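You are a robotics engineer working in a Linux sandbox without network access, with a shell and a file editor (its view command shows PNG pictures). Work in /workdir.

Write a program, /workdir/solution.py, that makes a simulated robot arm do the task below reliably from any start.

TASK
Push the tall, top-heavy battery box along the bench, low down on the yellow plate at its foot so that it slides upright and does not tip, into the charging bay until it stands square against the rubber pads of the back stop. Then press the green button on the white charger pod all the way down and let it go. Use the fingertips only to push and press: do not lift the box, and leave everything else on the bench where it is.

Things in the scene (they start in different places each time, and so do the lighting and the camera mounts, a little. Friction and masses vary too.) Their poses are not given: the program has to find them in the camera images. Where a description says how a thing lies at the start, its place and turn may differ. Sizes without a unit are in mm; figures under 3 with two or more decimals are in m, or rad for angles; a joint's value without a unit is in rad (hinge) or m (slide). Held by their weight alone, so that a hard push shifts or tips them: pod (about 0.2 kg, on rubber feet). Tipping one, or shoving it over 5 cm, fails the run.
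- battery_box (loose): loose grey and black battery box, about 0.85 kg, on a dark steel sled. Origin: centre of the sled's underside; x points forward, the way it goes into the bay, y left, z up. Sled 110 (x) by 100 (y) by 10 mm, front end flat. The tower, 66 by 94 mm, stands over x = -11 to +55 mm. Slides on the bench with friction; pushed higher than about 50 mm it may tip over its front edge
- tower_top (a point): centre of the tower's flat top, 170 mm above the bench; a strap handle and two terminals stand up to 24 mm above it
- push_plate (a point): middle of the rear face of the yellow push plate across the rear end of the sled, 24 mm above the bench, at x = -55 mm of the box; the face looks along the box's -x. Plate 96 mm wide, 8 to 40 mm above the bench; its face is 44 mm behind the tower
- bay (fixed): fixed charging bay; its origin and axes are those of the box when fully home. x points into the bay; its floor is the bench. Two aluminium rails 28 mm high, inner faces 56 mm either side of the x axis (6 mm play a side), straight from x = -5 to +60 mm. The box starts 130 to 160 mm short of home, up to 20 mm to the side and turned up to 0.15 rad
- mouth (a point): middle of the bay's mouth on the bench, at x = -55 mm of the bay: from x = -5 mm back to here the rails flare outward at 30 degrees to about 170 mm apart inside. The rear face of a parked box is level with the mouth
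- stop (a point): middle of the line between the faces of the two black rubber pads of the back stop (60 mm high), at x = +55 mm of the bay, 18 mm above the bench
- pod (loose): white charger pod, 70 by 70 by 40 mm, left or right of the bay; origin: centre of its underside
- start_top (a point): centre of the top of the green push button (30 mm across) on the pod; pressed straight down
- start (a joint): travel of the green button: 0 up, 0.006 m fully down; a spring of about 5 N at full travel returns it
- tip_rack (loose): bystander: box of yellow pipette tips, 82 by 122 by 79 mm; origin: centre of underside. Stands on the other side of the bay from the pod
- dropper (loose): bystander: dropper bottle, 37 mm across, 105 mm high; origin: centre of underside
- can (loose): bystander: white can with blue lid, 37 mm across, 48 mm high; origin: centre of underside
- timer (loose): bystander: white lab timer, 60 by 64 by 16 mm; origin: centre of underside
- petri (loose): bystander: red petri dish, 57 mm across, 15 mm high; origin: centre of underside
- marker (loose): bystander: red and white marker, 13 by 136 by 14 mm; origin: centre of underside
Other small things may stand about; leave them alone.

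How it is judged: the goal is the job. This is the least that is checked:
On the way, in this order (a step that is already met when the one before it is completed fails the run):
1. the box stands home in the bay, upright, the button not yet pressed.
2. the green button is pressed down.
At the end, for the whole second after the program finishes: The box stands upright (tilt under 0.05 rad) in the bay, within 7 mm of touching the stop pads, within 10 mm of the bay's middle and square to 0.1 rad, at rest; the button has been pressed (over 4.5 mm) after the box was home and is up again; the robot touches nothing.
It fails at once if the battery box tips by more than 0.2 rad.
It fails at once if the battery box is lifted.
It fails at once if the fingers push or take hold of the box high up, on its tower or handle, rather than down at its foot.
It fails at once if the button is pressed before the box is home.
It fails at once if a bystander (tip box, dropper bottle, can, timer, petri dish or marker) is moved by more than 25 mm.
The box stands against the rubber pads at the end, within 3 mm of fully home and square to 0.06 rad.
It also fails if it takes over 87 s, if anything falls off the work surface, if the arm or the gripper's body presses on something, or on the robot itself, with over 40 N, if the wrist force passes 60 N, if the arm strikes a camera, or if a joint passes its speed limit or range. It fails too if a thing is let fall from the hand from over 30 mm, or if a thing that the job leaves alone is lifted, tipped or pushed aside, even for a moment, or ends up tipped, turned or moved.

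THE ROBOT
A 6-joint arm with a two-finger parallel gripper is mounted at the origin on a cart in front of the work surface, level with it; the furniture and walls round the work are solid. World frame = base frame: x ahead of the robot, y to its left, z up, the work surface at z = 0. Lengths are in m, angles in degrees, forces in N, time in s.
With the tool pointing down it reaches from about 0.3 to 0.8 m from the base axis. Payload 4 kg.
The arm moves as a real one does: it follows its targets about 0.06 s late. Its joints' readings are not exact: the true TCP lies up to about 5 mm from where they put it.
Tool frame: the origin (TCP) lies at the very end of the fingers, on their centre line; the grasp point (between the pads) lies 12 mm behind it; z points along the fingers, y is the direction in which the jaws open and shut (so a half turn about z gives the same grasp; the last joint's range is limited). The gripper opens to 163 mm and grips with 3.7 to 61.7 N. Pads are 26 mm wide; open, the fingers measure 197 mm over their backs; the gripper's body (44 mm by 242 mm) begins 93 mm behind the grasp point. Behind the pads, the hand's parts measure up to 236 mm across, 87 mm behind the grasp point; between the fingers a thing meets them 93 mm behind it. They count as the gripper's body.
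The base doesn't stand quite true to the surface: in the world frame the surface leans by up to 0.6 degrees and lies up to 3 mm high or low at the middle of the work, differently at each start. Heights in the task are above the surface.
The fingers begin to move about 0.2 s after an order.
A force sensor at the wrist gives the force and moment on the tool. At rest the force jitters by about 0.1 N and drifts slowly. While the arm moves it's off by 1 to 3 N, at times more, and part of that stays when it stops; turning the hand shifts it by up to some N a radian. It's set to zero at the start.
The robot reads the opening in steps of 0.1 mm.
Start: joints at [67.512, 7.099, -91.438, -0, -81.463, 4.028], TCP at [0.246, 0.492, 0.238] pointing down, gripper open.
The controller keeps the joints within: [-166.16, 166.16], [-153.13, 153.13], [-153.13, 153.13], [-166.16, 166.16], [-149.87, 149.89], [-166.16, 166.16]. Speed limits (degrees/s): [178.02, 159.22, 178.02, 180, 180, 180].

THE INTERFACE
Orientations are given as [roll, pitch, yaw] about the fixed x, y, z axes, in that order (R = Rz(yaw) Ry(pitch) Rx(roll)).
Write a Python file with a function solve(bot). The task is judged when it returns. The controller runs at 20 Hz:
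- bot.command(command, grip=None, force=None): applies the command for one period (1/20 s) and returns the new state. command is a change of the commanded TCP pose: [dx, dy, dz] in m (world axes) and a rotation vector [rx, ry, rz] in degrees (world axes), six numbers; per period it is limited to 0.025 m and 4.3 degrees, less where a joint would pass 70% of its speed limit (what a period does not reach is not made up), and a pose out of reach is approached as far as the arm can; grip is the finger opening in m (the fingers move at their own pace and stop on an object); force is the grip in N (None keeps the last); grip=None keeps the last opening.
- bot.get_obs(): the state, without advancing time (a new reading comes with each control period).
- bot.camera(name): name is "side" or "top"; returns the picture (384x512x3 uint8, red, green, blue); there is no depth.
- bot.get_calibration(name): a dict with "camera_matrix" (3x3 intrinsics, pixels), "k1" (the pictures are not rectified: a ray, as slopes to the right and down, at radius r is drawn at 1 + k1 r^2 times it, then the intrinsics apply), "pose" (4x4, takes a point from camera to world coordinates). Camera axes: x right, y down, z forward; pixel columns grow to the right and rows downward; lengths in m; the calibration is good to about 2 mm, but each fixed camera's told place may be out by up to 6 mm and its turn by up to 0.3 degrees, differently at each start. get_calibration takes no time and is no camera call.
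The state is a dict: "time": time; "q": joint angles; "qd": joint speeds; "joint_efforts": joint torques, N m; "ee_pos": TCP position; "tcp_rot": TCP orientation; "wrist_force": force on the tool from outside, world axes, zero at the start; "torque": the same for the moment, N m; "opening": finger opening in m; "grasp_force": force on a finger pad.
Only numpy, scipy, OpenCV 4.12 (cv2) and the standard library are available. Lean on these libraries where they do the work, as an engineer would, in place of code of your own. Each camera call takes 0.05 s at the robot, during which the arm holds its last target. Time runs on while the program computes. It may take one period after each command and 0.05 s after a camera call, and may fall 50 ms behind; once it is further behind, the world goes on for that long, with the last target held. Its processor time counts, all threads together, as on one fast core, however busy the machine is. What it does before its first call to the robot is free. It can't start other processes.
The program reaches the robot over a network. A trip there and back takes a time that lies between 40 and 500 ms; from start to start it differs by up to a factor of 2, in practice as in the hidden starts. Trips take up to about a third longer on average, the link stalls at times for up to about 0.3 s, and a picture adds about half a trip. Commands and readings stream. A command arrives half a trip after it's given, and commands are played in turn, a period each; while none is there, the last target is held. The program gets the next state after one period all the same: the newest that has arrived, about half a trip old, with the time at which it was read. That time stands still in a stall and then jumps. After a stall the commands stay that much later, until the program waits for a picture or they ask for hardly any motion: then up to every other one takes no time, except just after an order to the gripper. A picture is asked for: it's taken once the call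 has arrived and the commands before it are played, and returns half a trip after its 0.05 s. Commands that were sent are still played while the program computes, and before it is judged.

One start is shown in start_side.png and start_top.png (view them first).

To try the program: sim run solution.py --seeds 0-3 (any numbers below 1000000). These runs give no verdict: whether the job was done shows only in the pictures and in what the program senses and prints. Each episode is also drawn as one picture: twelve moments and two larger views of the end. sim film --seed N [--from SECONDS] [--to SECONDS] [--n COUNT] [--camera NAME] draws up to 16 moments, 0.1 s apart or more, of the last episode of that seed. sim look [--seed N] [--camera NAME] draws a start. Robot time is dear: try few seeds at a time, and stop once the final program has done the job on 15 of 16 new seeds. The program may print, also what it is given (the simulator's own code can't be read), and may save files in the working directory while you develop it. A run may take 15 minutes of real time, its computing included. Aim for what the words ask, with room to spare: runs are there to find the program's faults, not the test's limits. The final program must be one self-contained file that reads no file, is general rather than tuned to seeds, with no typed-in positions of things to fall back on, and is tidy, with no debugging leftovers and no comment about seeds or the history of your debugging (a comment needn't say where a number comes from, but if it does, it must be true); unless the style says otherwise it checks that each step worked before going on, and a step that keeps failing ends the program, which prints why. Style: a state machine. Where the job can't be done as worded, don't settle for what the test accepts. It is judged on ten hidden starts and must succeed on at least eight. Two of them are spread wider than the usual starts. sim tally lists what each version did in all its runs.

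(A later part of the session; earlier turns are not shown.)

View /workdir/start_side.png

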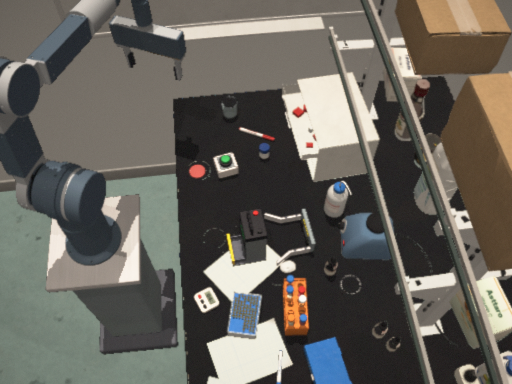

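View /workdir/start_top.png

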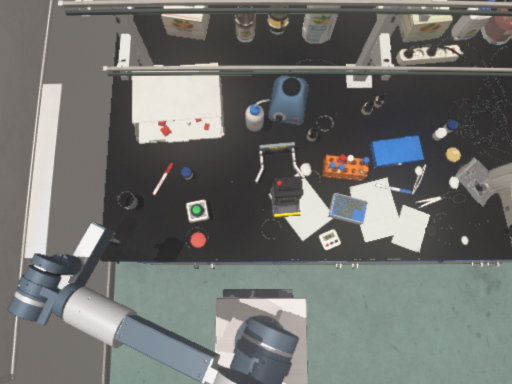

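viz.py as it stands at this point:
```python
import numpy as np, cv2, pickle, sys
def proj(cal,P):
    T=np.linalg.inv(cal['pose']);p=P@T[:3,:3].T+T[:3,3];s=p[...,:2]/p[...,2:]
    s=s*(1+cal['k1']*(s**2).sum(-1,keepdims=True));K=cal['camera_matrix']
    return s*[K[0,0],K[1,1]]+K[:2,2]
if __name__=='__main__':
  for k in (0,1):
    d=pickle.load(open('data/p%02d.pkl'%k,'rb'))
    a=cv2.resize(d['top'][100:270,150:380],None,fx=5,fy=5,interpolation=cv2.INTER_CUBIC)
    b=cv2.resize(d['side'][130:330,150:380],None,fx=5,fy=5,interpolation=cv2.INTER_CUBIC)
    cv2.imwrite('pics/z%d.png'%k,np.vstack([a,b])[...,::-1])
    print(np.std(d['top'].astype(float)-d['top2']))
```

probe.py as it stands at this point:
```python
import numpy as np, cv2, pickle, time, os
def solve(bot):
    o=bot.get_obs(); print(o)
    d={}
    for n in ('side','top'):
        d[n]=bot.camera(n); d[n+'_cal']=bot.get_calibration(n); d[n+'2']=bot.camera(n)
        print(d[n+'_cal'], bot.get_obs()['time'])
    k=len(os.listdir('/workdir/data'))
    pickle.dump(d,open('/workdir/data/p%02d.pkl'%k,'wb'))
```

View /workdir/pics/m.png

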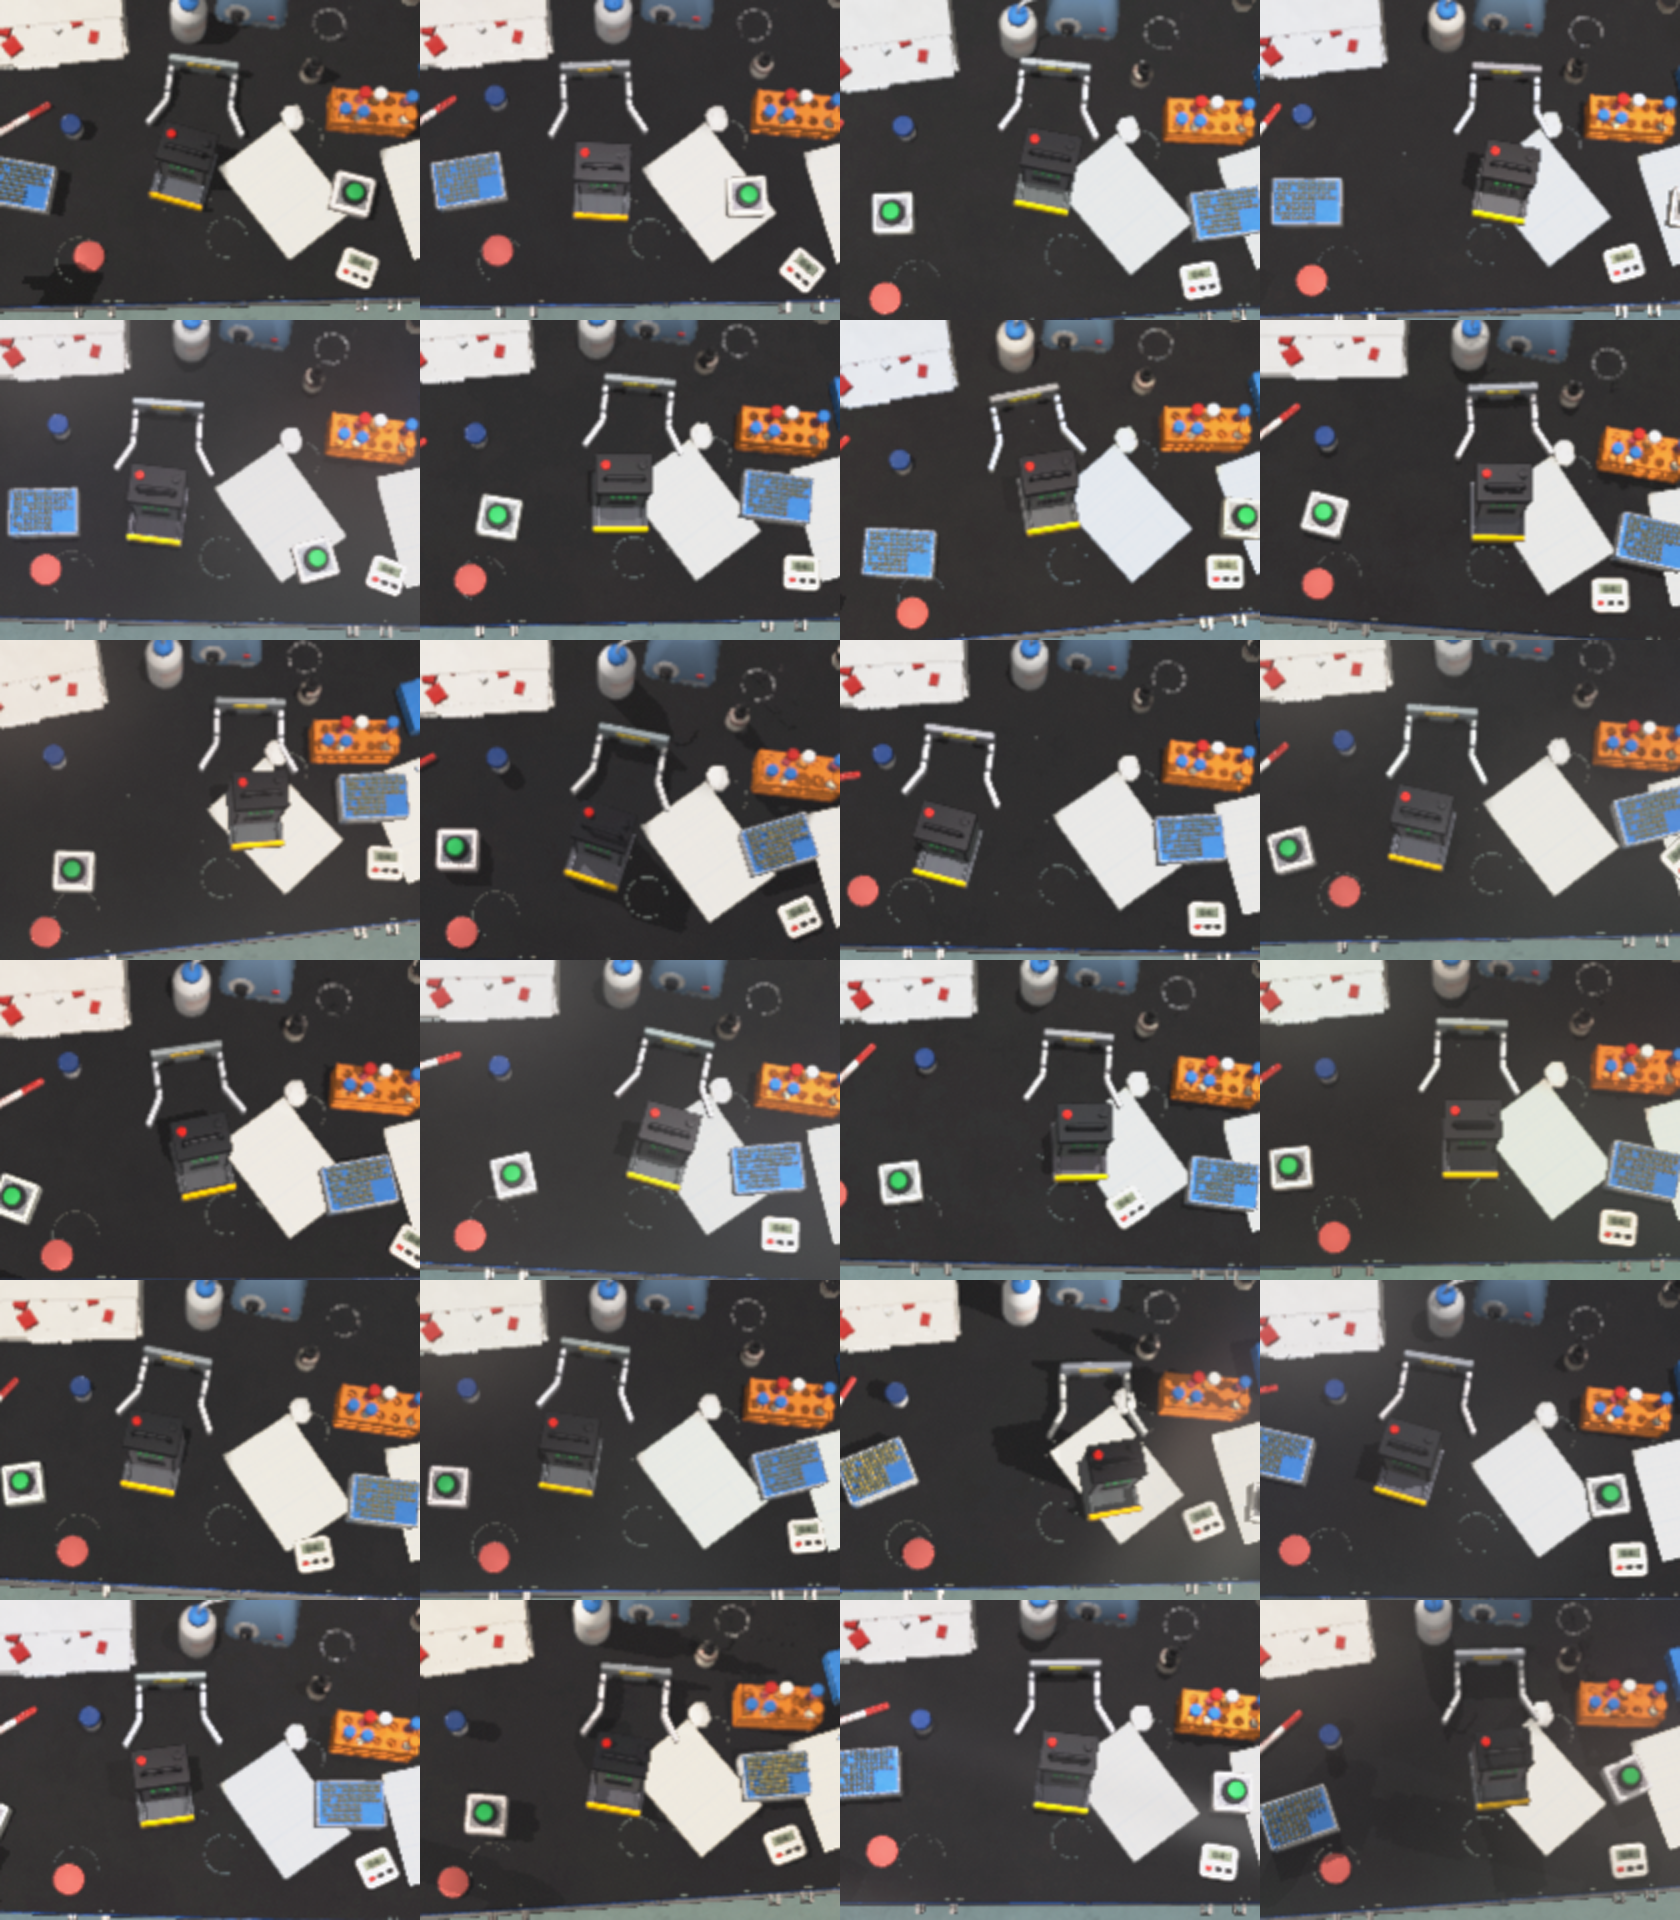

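```bash
cd /workdir; cat > v2.py <<'E'
import numpy as np, cv2, pickle
from viz import proj
def ortho(img,cal,z,x0,x1,y0,y1,r=0.0005):
    X,Y=np.meshgrid(np.arange(x1,x0,-r),np.arange(y1,y0,-r),indexing='ij')
    uv=proj(cal,np.stack([X,Y,np.full_like(X,z)],-1)).astype(np.float32)
    o=cv2.remap(img,uv[...,0],uv[...,1],cv2.INTER_CUBIC)
    for x in np.arange(np.ceil(x0*20)/20,x1,.05):
        for y in np.arange(np.ceil(y0*20)/20,y1,.05):
            p=(int((y1-y)/r),int((x1-x)/r));cv2.circle(o,p,1,(0,255,255),-1)
            if abs(y)<1e-6: cv2.putText(o,'%.2f'%x,p,0,.4,(0,255,255))
    return o
if __name__=='__main__':
  rows=[]
  for k in (0,1):
    d=pickle.load(open('data/p%02d.pkl'%k,'rb'))
    rows.append(np.hstack([ortho(d[n],d[n+'_cal'],.028,.33,.73,-.2,.2) for n in('top','side')]))
  cv2.imwrite('pics/o.png',np.vstack(rows)[...,::-1])
E
python3 v2.py
cat > probe2.py <<'E'
import numpy as np, cv2, pickle, time, os
from scipy.spatial.transform import Rotation as R
def solve(bot):
    o=bot.get_obs(); log=[]; d={}
    st=dict(p=o['ee_pos'].copy(), r=R.from_euler('xyz',o['tcp_rot'],degrees=True))
    for n in ('side','top'):
        d[n]=bot.camera(n); d[n+'_cal']=bot.get_calibration(n)
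    def go(p,r,T,g=None):
        p0,r0=st['p'],st['r'];rv=(r*r0.inv()).as_rotvec(degrees=True);n=int(T*20)
        s=np.diff(.5-.5*np.cos(np.linspace(0,np.pi,n+1)))
        for k in s: log.append(bot.command(np.r_[(np.array(p)-p0)*k,rv*k],grip=g))
        for k in range(12): log.append(bot.command(np.zeros(6)))
        st['p'],st['r']=np.array(p),r
        o=log[-1];print(np.round(o['ee_pos'],4),np.round(o['tcp_rot'],1),np.round(o['q'],1),np.round(o['wrist_force'],2))
    def rot(yaw,tilt): return R.from_euler('z',yaw,degrees=True)*R.from_euler('y',-tilt,degrees=True)*R.from_euler('x',180,degrees=True)
    shots=[]
    def snap(): shots.append((log[-1],bot.camera('top'),bot.camera('side')))
    go([.33,.25,.24],rot(30,0),2,.056)
    go([.34,0.03,.2],rot(0,0),2); snap()
    go([.34,0.03,.03],rot(0,0),2); snap()
    go([.34,0.03,.03],rot(0,10),1); snap()
    go([.34,0.03,.12],rot(0,0),1,0)
    go([.38,-.2,.12],rot(0,0),2); snap()
    d['shots']=shots;d['log']=log
    pickle.dump(d,open('/workdir/data/hand.pkl','wb'))
E
sim run probe2.py --seeds 0 --film
```

View /workdir/pics/o.png

```text
seed 0: ran (17.75 s)
  peaks (forces smoothed over 0.04 s; joint_speed as a share of its limit): {'wrist_N': 0.59, 'joint_speed': 0.18}
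  printed:
    [0.3302 0.2504 0.2408] [-1.8e+02 -1.0e-01  3.0e+01] [  42.5  -15.  -112.2    0.   -82.7   12.5] [ 1.53 -0.72 -0.24]
    [0.3402 0.0302 0.201 ] [-1.8e+02 -1.0e-01 -0.0e+00] [  11.6  -27.1 -125.7   -0.   -81.3   11.6] [ 2.27 -2.    0.12]
    [0.3401 0.0304 0.0307] [ 1.8e+02 -1.0e-01  0.0e+00] [  11.6  -14.4 -137.1   -0.   -57.3   11.6] [ 2.28 -2.03  0.11]
    [0.3396 0.0304 0.0303] [180. -10.   0.] [  14.1  -26.8 -146.9   -3.2  -50.2   15.9] [ 2.3  -1.95  0.4 ]
    [0.341  0.0306 0.1213] [ 1.8e+02 -1.0e-01  0.0e+00] [  11.6  -23.2 -132.2   -0.   -70.8   11.6] [ 2.34 -2.2   0.17]
    [ 0.3801 -0.1996  0.1207] [-1.8e+02 -1.0e-01 -0.0e+00] [ -22.6   -7.  -119.3    0.   -67.6  -22.6] [ 2.13 -2.1  -0.09]
seed 0 drawn, picture: /workdir/pics/film_3_0.png
1 run
```

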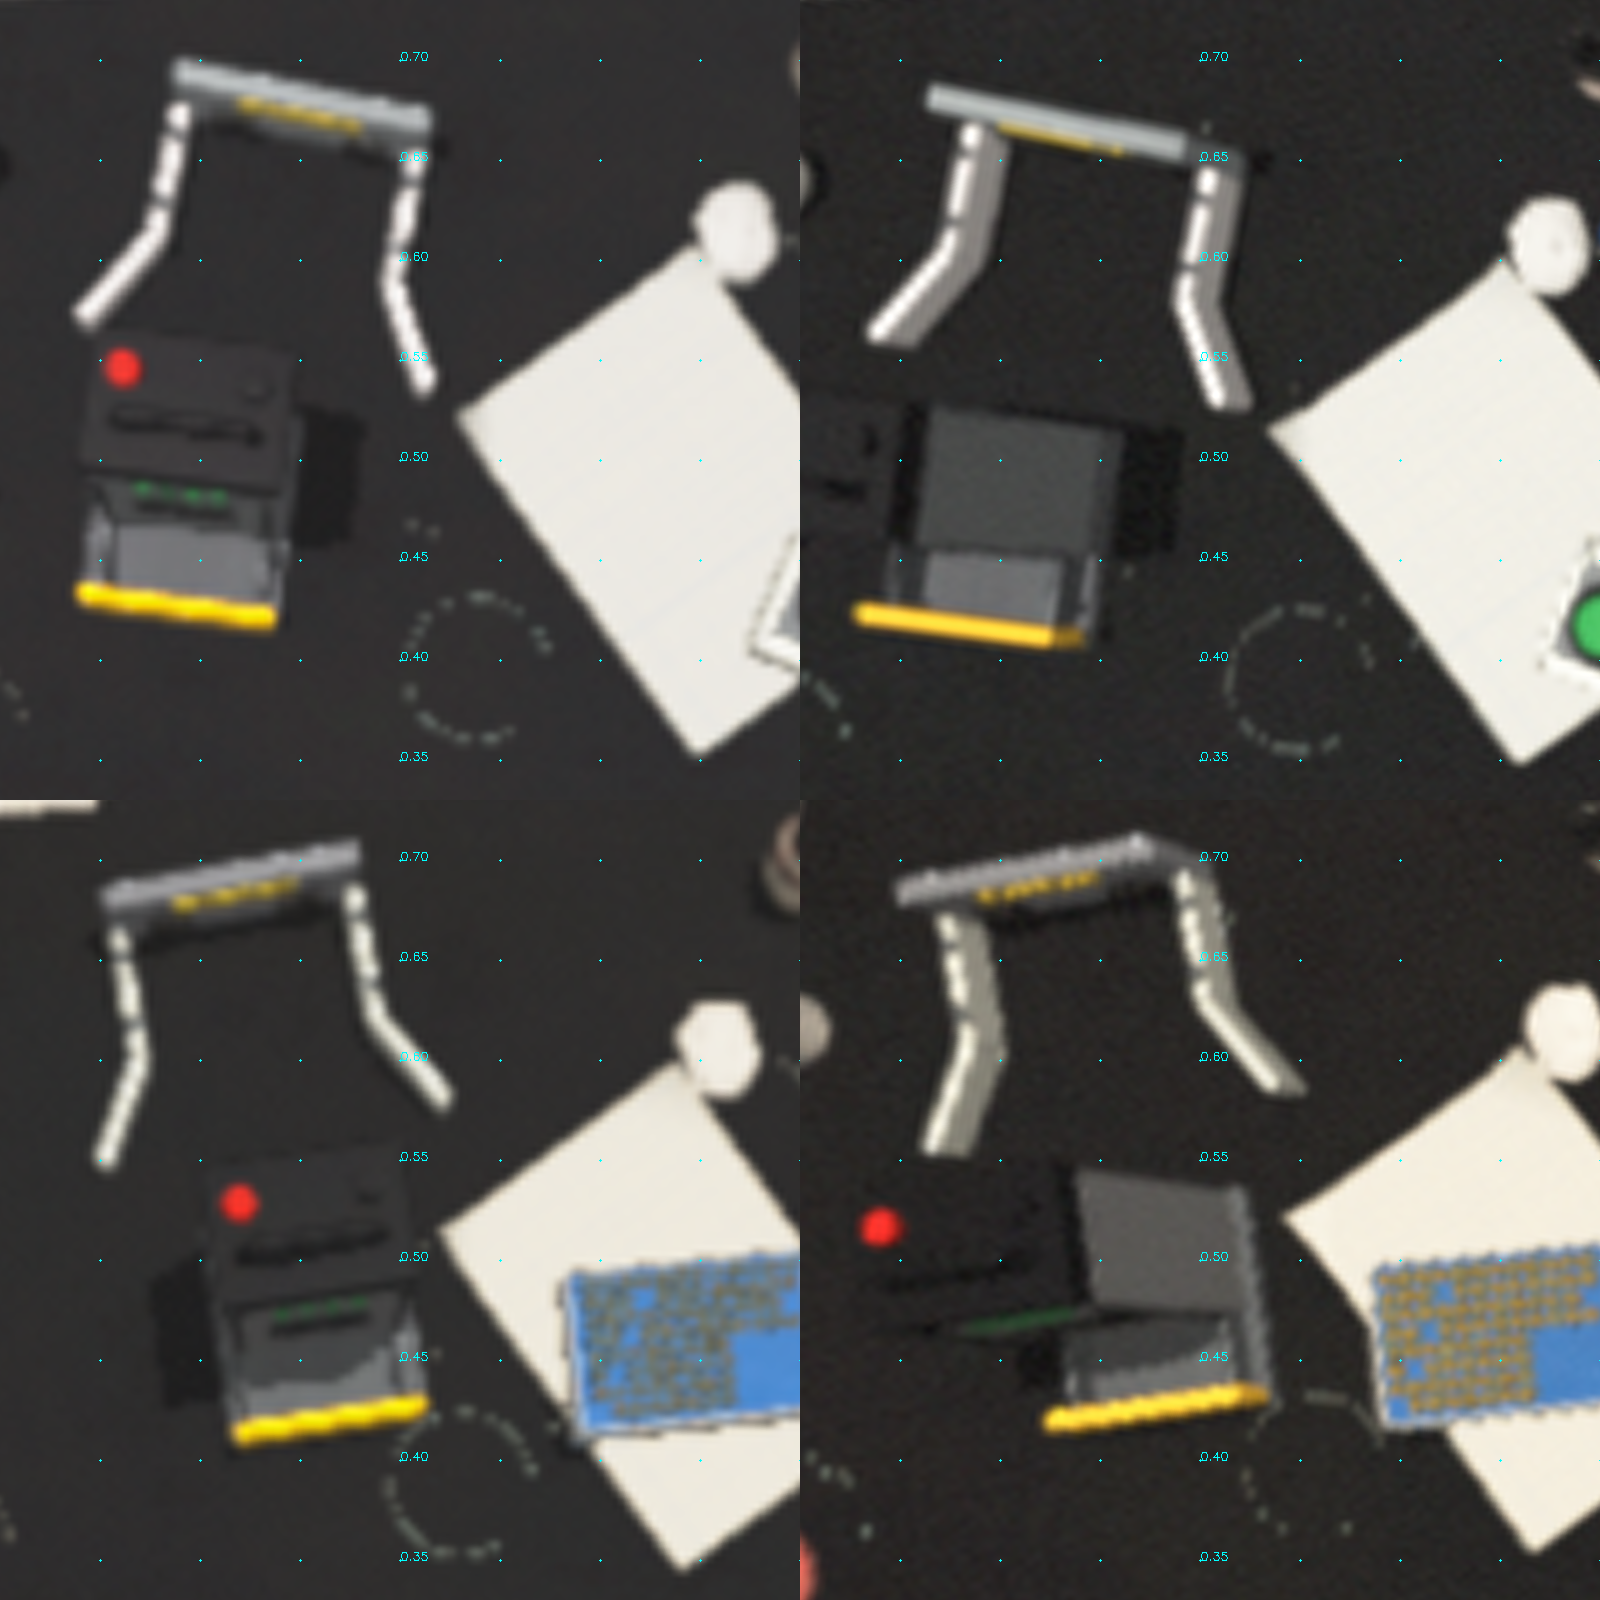

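```bash
cd /workdir; cat > v3.py <<'E'
import numpy as np, cv2, pickle
from viz import proj
d=pickle.load(open('data/hand.pkl','rb'));rows=[]
for o,t,s in d['shots']:
    r=[]
    for im,n in((t,'top'),(s,'side')):
        u=proj(d[n+'_cal'],o['ee_pos']); c=np.round(u).astype(int)
        z=cv2.resize(im[c[1]-55:c[1]+45,c[0]-50:c[0]+50],None,fx=5,fy=5,interpolation=cv2.INTER_CUBIC)
        z=(255*(z/255.)**.7).astype(np.uint8)
        cv2.circle(z,tuple(((u-c+[50,55]+.5)*5).astype(int).tolist()),3,(255,0,255),-1);r.append(z)
    rows.append(np.vstack(r))
cv2.imwrite('pics/h.png',np.hstack(rows)[...,::-1])
E
python3 v3.py
```

View /workdir/pics/h.png

View /workdir/pics/film_3_0.png

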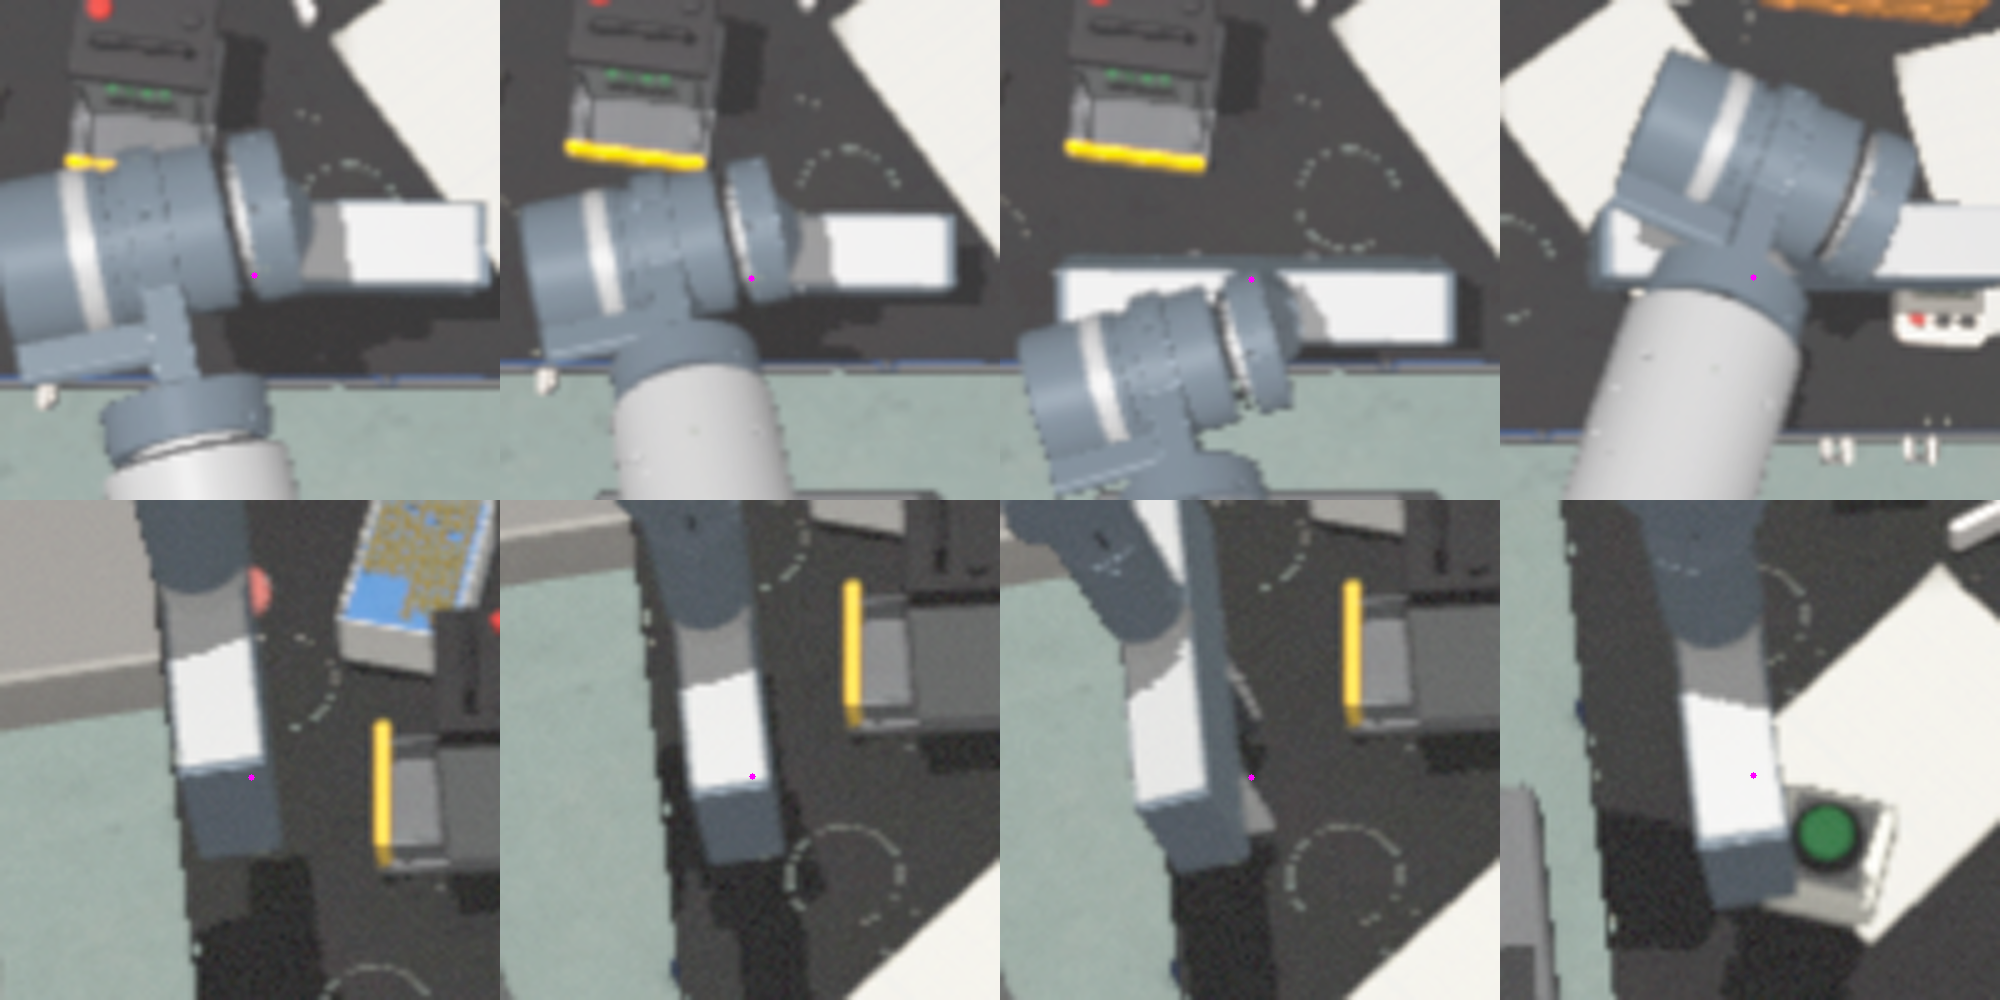

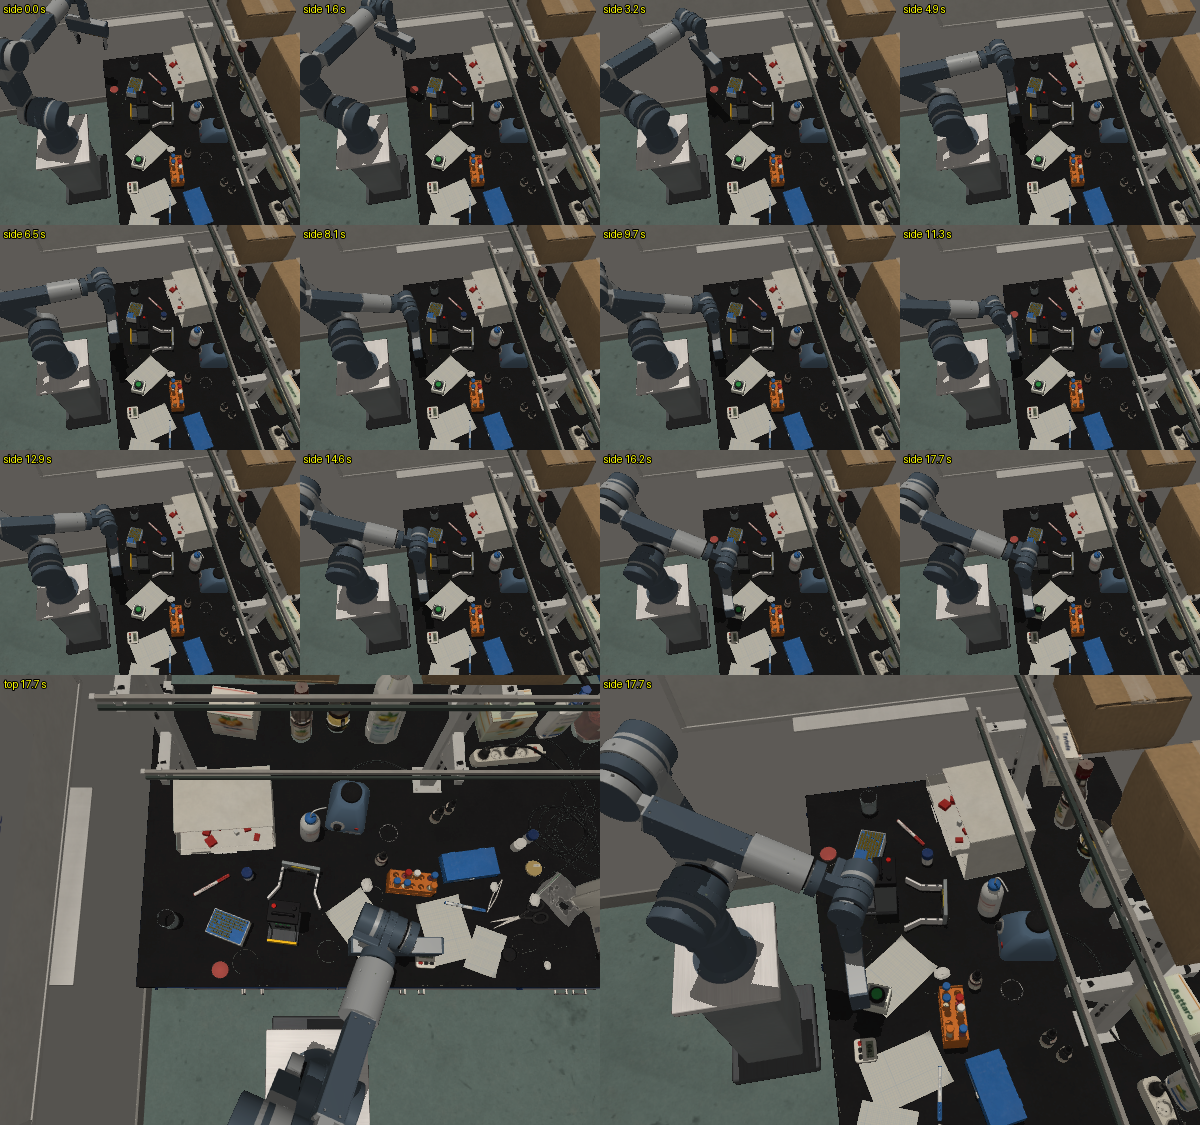

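```bash
cd /workdir; cat > vision.py <<'E'
import cv2
import numpy as np
from scipy import ndimage, optimize, special
from scipy.spatial.transform import Rotation

# ---------------------------------------------------------------- the things (m, rad)
PLATE_X = -0.055            # rear face of the push plate in the box's frame
PLATE_WIDTH = 0.096
PLATE_THICKNESS = 0.008
BUTTON_HEIGHT = 0.054
BUTTON_DIAMETER = 0.030


class StepFailed(Exception):
    """A step did not do what it should; the message says why."""


def wall(start, end, thickness, low, high):
    """Corners (bottom four, top four) of an upright slab on the left of the line start-end."""
    start, end = np.array(start), np.array(end)
    along = (end - start) / np.linalg.norm(end - start)
    left = thickness * np.array([-along[1], along[0]])
    outline = (start, end, end + left, start + left)
    return np.array([[*corner, z] for z in (low, high) for corner in outline])


PLATE = [wall((PLATE_X, PLATE_WIDTH / 2), (PLATE_X, -PLATE_WIDTH / 2), PLATE_THICKNESS, 0.008, 0.040)]
BAY = [wall((-0.005, 0.056), (0.060, 0.056), 0.008, 0, 0.028),
       wall((-0.055, 0.085), (-0.005, 0.056), 0.008, 0, 0.028),
       wall((0.060, -0.056), (-0.005, -0.056), 0.008, 0, 0.028),
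       wall((-0.005, -0.056), (-0.055, -0.085), 0.008, 0, 0.028),
       wall((0.060, 0.064), (0.060, -0.064), 0.010, 0, 0.060)]
SLAB_FACES = [[4, 5, 6, 7], [0, 1, 5, 4], [1, 2, 6, 5], [2, 3, 7, 6], [3, 0, 4, 7]]


# ---------------------------------------------------------------- planar poses (x, y, yaw)
def place(pose, points):
    """Points (n, 3) of a thing's frame in the world, for one pose or an array of poses."""
    x, y, yaw = np.moveaxis(np.asarray(pose)[..., None], -2, 0)
    px, py, pz = np.asarray(points).T
    c, s = np.cos(yaw), np.sin(yaw)
    return np.stack(np.broadcast_arrays(x + c * px - s * py, y + s * px + c * py, pz), axis=-1)


def compose(frame, pose):
    """The pose given in `frame`, in the frame's parent."""
    return np.append(place(frame, [[pose[0], pose[1], 0]])[0, :2], frame[2] + pose[2])


def relative(frame, pose):
    """The pose as seen from `frame`."""
    return compose((0, 0, -frame[2]), np.append(pose[:2] - frame[:2], pose[2]))


# ---------------------------------------------------------------- seeing
class View:
    """One picture with its calibration."""

    CELL = 0.0015                                  # m per cell of a plan view
    BLUR = 0.65                                    # px, softness of an edge in the picture

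    def __init__(self, image, calibration):
        self.rgb = image.astype(np.float32)
        self.matrix = np.asarray(calibration["camera_matrix"])
        self.k1 = calibration["k1"]
        self.pose = np.asarray(calibration["pose"])

    def project(self, points):
        local = (points - self.pose[:3, 3]) @ self.pose[:3, :3]
        slopes = local[..., :2] / local[..., 2:]
        slopes = slopes * (1 + self.k1 * np.sum(slopes ** 2, axis=-1, keepdims=True))
        return slopes * np.diag(self.matrix)[:2] + self.matrix[:2, 2]

    def sample(self, channel, points):
        pixels = self.project(points)
        return ndimage.map_coordinates(channel, [pixels[..., 1], pixels[..., 0]], order=1)

    def patches(self, height, hues):
        """Coloured patches in the arm's reach, taken to lie at `height`: (centre, size, long axis)."""
        x, y = np.meshgrid(np.arange(0.25, 0.80, self.CELL), np.arange(-0.60, 0.60, self.CELL), indexing="ij")
        pixels = self.project(np.dstack([x, y, np.full_like(x, height)])).astype(np.float32)
        plan = cv2.remap(self.rgb, pixels, None, cv2.INTER_LINEAR)
        hue, saturation, value = cv2.split(cv2.cvtColor(plan, cv2.COLOR_RGB2HSV))
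        chroma = saturation * value
        labels, _ = ndimage.label((hue > hues[0]) & (hue < hues[1]) & (saturation > 0.4) & (chroma > 25))
        for label, window in enumerate(ndimage.find_objects(labels), start=1):
            strength = chroma[window] * (labels[window] == label)
            inside = strength > 0.45 * strength.max()
            if inside.sum() > 60:
                points = np.column_stack([x[window][inside], y[window][inside]])
                variances, axes = np.linalg.eigh(np.cov(points.T))
                yield points.mean(axis=0), np.sqrt(12 * variances[::-1]), axes[:, 1]

    def faces(self, slabs, pose, pixels):
        """How much of each pixel every face that looks at the camera covers: (pixels, faces)."""
        shares = []
        for slab in slabs:
            for quad in self.project(place(pose, slab))[SLAB_FACES]:
                edges = np.roll(quad, -1, axis=0) - quad
                if edges[0, 0] * edges[1, 1] - edges[0, 1] * edges[1, 0] < -1e-3:
                    inward = edges[:, ::-1] * [1, -1] / np.linalg.norm(edges, axis=1, keepdims=True)
                    a, b, c, d = special.ndtr((inward @ pixels.T - np.sum(inward * quad, 1)[:, None]) / self.BLUR)
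                    shares.append(np.maximum(a + c - 1, 0) * np.maximum(b + d - 1, 0))
        return np.column_stack(shares)

    def fit(self, slabs, guess, channel, ignore=None):
        """Pose at which the slabs, each face of one shade, best explain `channel`, and the share explained."""
        near = np.zeros(channel.shape, np.uint8)
        for slab in slabs:
            cv2.fillConvexPoly(near, cv2.convexHull(np.int32(self.project(place(guess, slab)).round())), 1)
        near = ndimage.binary_dilation(near, iterations=3)
        if ignore is not None:
            near &= ~ignore
        pixels, seen = np.argwhere(near)[:, ::-1], channel[near].astype(float)
        if len(seen) < 100:
            return guess, 0.0

        def residuals(pose):
            model = np.column_stack([self.faces(slabs, pose, pixels), np.ones(len(seen))])
            return model @ optimize.lsq_linear(model, seen, (0, 255), method="bvls").x - seen

        result = optimize.least_squares(residuals, guess, x_scale=[1, 1, 20], loss="soft_l1",
                                        f_scale=10, xtol=1e-4, max_nfev=15)
        return result.x, 1 - np.var(result.fun) / np.var(seen)

    def find_box(self):
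        """Pose of the box from its yellow push plate, or None."""
        red, green, blue = cv2.split(self.rgb)
        yellow = np.maximum((red + green) / 2 - blue, 0)
        fits = []
        for centre, (length, width), axis in self.patches(0.032, hues=(36, 72)):
            if 0.080 < length < 0.130 and width < 0.025:
                yaw = np.arctan2(-axis[0] * np.sign(axis[1]), abs(axis[1]))
                fits.append(self.fit(PLATE, compose((*centre, yaw), (-PLATE_X - 0.003, 0, 0)), yellow))
        pose, quality = max(fits, key=lambda fit: fit[1], default=(None, 0))
        self.q = quality
        return pose if quality > 0.7 else None

    def find_bay(self, box):
        """Pose of the bay, sought ahead of the box by the thin bright tops of its walls, or None."""
        grey = self.rgb.mean(axis=2)
        broad = cv2.morphologyEx(grey, cv2.MORPH_OPEN, cv2.getStructuringElement(cv2.MORPH_ELLIPSE, (11, 11)))
        thin = cv2.GaussianBlur(grey - broad, (0, 0), 0.7)
        crest = np.vstack([np.linspace((s[4] + s[7]) / 2, (s[5] + s[6]) / 2, 10)[1:-1] for s in BAY])
        ahead, aside, turn = np.mgrid[0.09:0.21:0.004, -0.05:0.05:0.004, -0.33:0.33:0.03].reshape(3, -1)
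        yaw = box[2] + turn
        poses = np.column_stack([box[0] + ahead * np.cos(yaw) - aside * np.sin(yaw),
                                 box[1] + ahead * np.sin(yaw) + aside * np.cos(yaw), yaw])
        scores = np.sqrt(self.sample(thin, place(poses, crest)).clip(0)).sum(axis=1)
        white_ground = ndimage.binary_dilation(broad > np.median(self.sample(broad, place(poses[scores.argmax()], crest))) + 50, iterations=3)
        pose, quality = self.fit(BAY, poses[scores.argmax()], grey, ignore=white_ground)
        self.q = quality
        return pose if quality > 0.5 else None

    def find_button(self):
        """Centre (x, y) of the round green button, or None."""
        round_size = BUTTON_DIAMETER * np.sqrt(3) / 2
        found = [(np.abs(size - round_size).max(), centre)
                 for centre, size, _ in self.patches(BUTTON_HEIGHT, hues=(105, 165))]
        misfit, centre = min(found, key=lambda item: item[0], default=(np.inf, None))
        self.q = misfit
        return centre if misfit < 0.008 else None
E
cat > tv.py <<'E'
import pickle,glob,time,sys,numpy as np,cv2
from vision import *
np.set_printoptions(precision=1,suppress=True,linewidth=200)
def run(v,tag,draw):
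    t=time.process_time()
    b=v.find_box();q1=v.q
    if b is None: print(tag,'NO BOX',q1);return
    y=v.find_bay(b);q2=v.q;u=v.find_button();q3=v.q
    print(tag,'box',b*1e3,'rel',None if y is None else relative(y,b)*1e3,'btn',None if u is None else u*1e3,'q %.2f %.2f %.4f t %.2f'%(q1,q2,q3,time.process_time()-t))
    c=v.project(place(b,[[.07,0,0]]))[0].astype(int)
    im=cv2.resize(v.rgb[c[1]-45:c[1]+45,c[0]-50:c[0]+50].astype(np.uint8),None,fx=4,fy=4,interpolation=cv2.INTER_CUBIC)
    for S,p in((PLATE,b),(BAY,y)):
        if p is not None:
            for s in S: cv2.polylines(im,[np.int32(((v.project(place(p,s[4:]))-c+[50,45]+.5)*4-.5)*16)],True,(255,0,255),1,cv2.LINE_AA,4)
    draw.append(im)
draw=[]
for f in sorted(glob.glob('data/p*.pkl')):
    d=pickle.load(open(f,'rb'))
    for n in('top','side'): run(View(d[n],d[n+'_cal']),f+n,draw)
if len(sys.argv)>1:
  for s in range(2,26):
    for n in('top','side'): run(View(cv2.imread('looks/%s_%d.png'%(n,s))[...,::-1],d[n+'_cal']),'%d %s'%(s,n),draw)
while len(draw)%4: draw.append(draw[0]*0)
cv2.imwrite('pics/fit.png',np.vstack([np.hstack(draw[i:i+4]) for i in range(0,min(len(draw),20),4)])[...,::-1])
E
python3 tv.py all
```

View /workdir/pics/fit.png

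```text
data/p00.pkltop box [ 477.   104.8 -131.8] rel [-138.1   15.5   66.9] btn [ 425.2 -220.2] q 0.99 0.94 0.0008 t 1.43
data/p00.pklside box [ 467.1  109.7 -135.8] rel [-137.4   15.8   62.7] btn [ 417.  -213.1] q 0.98 0.92 0.0013 t 1.16
data/p01.pkltop box [470.6  42.8 152.3] rel [-151.7   -3.7  -20.4] btn [436.6 299.5] q 0.99 0.93 0.0008 t 1.41
data/p01.pklside box [477.1  31.3 152.4] rel [-149.7   -1.7  -21.3] btn [442.6 288.9] q 0.97 0.90 0.0011 t 1.14
2 top box [ 496.3   33.  -290.5] rel [-138.1    7.3 -127.5] btn [ 455.2 -266.8] q 0.99 0.92 0.0015 t 1.27
2 side box [ 491.4  -12.5 -286.3] rel [-140.8    4.  -127.8] btn [ 453.3 -307.1] q 0.98 0.86 0.0009 t 1.24
3 top box [470.4  35.6 -73.2] rel [-154.2   -2.2 -101.6] btn [ 451.5 -220.7] q 0.99 0.93 0.0004 t 1.20
3 side box [471.5  10.1 -73.7] rel [-155.9   -4.7  -79.8] btn [ 452.3 -240.5] q 0.98 0.84 0.0005 t 1.44
4 top box [ 485.    -7.8 -217.4] rel [-140.7   -4.6  -95.6] btn [430.8 265.8] q 1.00 0.94 0.0004 t 0.68
4 side box [ 505.8  -36.4 -266. ] rel [-141.6   -6.3  -87.4] btn [462.4 241. ] q 0.98 0.87 0.0006 t 1.18
5 top box [ 466.9  -71.8 -202.8] rel [-151.3   -0.9 -136.7] btn [ 425.9 -404.5] q 0.97 0.92 0.0004 t 0.65
5 side box [ 485.6 -118.  -244.2] rel [-159.8   -0.7 -166.8] btn [ 436.7 -446.2] q 0.98 0.87 0.0009 t 0.66
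6 top box [ 465.6   80.  -140.6] rel [-126.9    4.8  -46.8] btn [ 375.3 -196.6] q 0.99 0.94 0.0005 t 0.86
6 side box [ 468.1   33.6 -110. ] rel [-129.     1.2  -42.4] btn [ 388.5 -238.4] q 0.98 0.85 0.0013 t 1.17
7 top box [482.7   3.  -17.1] rel [-152.6   14.8   95.9] btn [458.5 218.7] q 1.00 0.94 0.0013 t 0.66
7 side box [485.3 -43.8 -35.8] rel [-151.8   20.1   71.2] btn [462.2 171.2] q 0.97 0.78 0.0007 t 1.07
8 top box [483.7 -11.  142.7] rel [-129.4   -2.8  -42.7] btn [ 446.5 -357.3] q 0.98 0.93 0.0008 t 0.99
8 side box [484.6 -38.  101.3] rel [-133.6   -4.   -33.2] btn [ 428.7 -381. ] q 0.98 0.89 0.0007 t 1.16
9 top box [466.5 -63.4 -38.9] rel [-151.5   19.5  -63.7] btn [464.3 243.8] q 0.96 0.92 0.0005 t 1.13
9 side box [472.  -84.7  52.2] rel [-155.3   16.1  -34.3] btn [444.9 223. ] q 0.97 0.81 0.0011 t 1.70
10 top box [488.7 -93.9  60.7] rel [-139.4  -11.1  106.3] btn [398.7 228.6] q 0.98 0.92 0.0007 t 1.08
10 side box [ 486.7 -149.3  -67.1] rel [-147.2   -8.    95.2] btn [436.9 191.2] q 0.95 0.87 0.0010 t 1.63
11 top box [ 427.2   41.3 -334.5] rel [-154.6   17.3 -114. ] btn [439.3 293.2] q 0.96 0.92 0.0007 t 0.98
11 side box [ 462.    -9.9 -319.2] rel [-157.3   12.1 -100.2] btn [466.8 237.7] q 0.93 0.84 0.0004 t 1.08
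12 top box [ 434.1  168.5 -281.4] rel [-144.3  -12.5 -108.4] btn [437.9 407.9] q 0.99 0.93 0.0003 t 0.92
12 side box [ 428.2  118.8 -253.9] rel [-147.9  -15.7 -101.5] btn [423.9 357.3] q 0.97 0.84 0.0016 t 0.75
13 top box [ 459.8   72.1 -246. ] rel [-158.3   18.6 -150.7] btn [437.1 305.5] q 0.99 0.93 0.0003 t 0.80
13 side box [ 436.6   37.4 -236.5] rel [-158.4   11.4 -137.2] btn [410.  267.2] q 0.98 0.85 0.0006 t 1.01
14 top box [442.3  -0.2 192.6] rel [-139.2    2.4   60.6] btn [388.6 332.8] q 0.99 0.93 0.0005 t 0.83
14 side box [460.1 -16.5 176.9] rel [-141.     4.1   74.6] btn [410.9 321.3] q 0.97 0.89 0.0018 t 0.77
15 top box [ 458.7  -67.7 -289.4] rel [-142.3  -10.6  -49. ] btn [425.8 193.6] q 0.99 0.94 0.0005 t 0.57
15 side box [ 468.4  -98.4 -227.5] rel [-142.4  -10.6  -77.2] btn [415.8 156.6] q 0.98 0.87 0.0002 t 0.78
16 top box [467.1 -66.    6.5] rel [-136.6  -15.5  104.6] btn [414.3 252. ] q 0.97 0.92 0.0007 t 0.76
16 side box [487.7 -73.3  -3.5] rel [-142.6  -14.    98.6] btn [438.1 253. ] q 0.96 0.87 0.0006 t 0.74
17 top box [472.7 -13.7 -17. ] rel [-155.5   -4.7   40.3] btn [441.1 304.3] q 1.00 0.93 0.0007 t 0.99
17 side box [489.5 -39.8 -48.3] rel [-152.4   -8.8   42.3] btn [462.6 272.4] q 0.97 0.84 0.0009 t 1.18
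18 top box [ 485.5   86.7 -213.4] rel [-125.3    0.8   28.9] btn [449.8 319. ] q 0.99 0.92 0.0004 t 1.26
18 side box [ 492.8   63.5 -144.3] rel [-129.3   -2.4   21.8] btn [436.9 294.2] q 0.98 0.85 0.0003 t 1.32
19 top box [ 484.2   92.  -177.3] rel [-144.5    8.3   14.1] btn [444.1 309.3] q 0.99 0.92 0.0005 t 0.84
19 side box [ 500.2   51.3 -166.7] rel [-151.5    8.6   10.5] btn [456.1 273.9] q 0.98 0.88 0.0017 t 1.00
20 top box [ 438.3 -117.1  160. ] rel [-145.4  -13.5  149. ] btn [ 398.  -402.1] q 0.97 0.88 0.0039 t 1.50
20 side box [ 437.5 -172.1  194.1] rel [-144.1  -11.1  144.4] btn [ 403.8 -449.8] q 0.96 0.89 0.0013 t 1.05
21 top box [ 470.2   95.3 -308.1] rel [-136.5   16.8 -109.8] btn [ 416.9 -257.1] q 0.99 0.93 0.0013 t 1.02
21 side box [ 510.3   29.8 -303.8] rel [-144.6   14.4  -97.9] btn [ 460.3 -323. ] q 0.98 0.86 0.0011 t 1.73
22 top box [462.8  68.6 115.7] rel [-141.    18.   104.3] btn [424.5 387.1] q 0.99 0.92 0.0008 t 0.92
22 side box [506.8  31.3 149.4] rel [-144.6   16.6  123.1] btn [457.6 346.5] q 0.98 0.84 0.0008 t 1.18
23 top box [ 482.7    6.7 -196.5] rel [-135.5   14.3  -87.6] btn [428.2 242.1] q 0.99 0.90 0.0003 t 0.66
23 side box [ 498.   -32.1 -287.8] rel [-143.    17.4 -102.5] btn [464.  212.1] q 0.98 0.85 0.0006 t 0.87
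24 top box [ 483.8  -39.2 -143.3] rel [-142.7    3.4 -128.6] btn [ 456.8 -340. ] q 0.99 0.94 0.0012 t 0.68
24 side box [ 483.1  -75.8 -135. ] rel [-141.4   -2.3 -118.5] btn [ 460.7 -364.6] q 0.97 0.85 0.0010 t 1.73
25 top box [490.6 -65.9  96.3] rel [-155.9   -6.9   80.6] btn [ 482.8 -296. ] q 0.96 0.60 0.0013 t 0.93
25 side box [506.2 -92.   60.2] rel [-158.1   -8.2   78.8] btn [ 489.3 -316.6] q 0.95 0.84 0.0003 t 0.79
```

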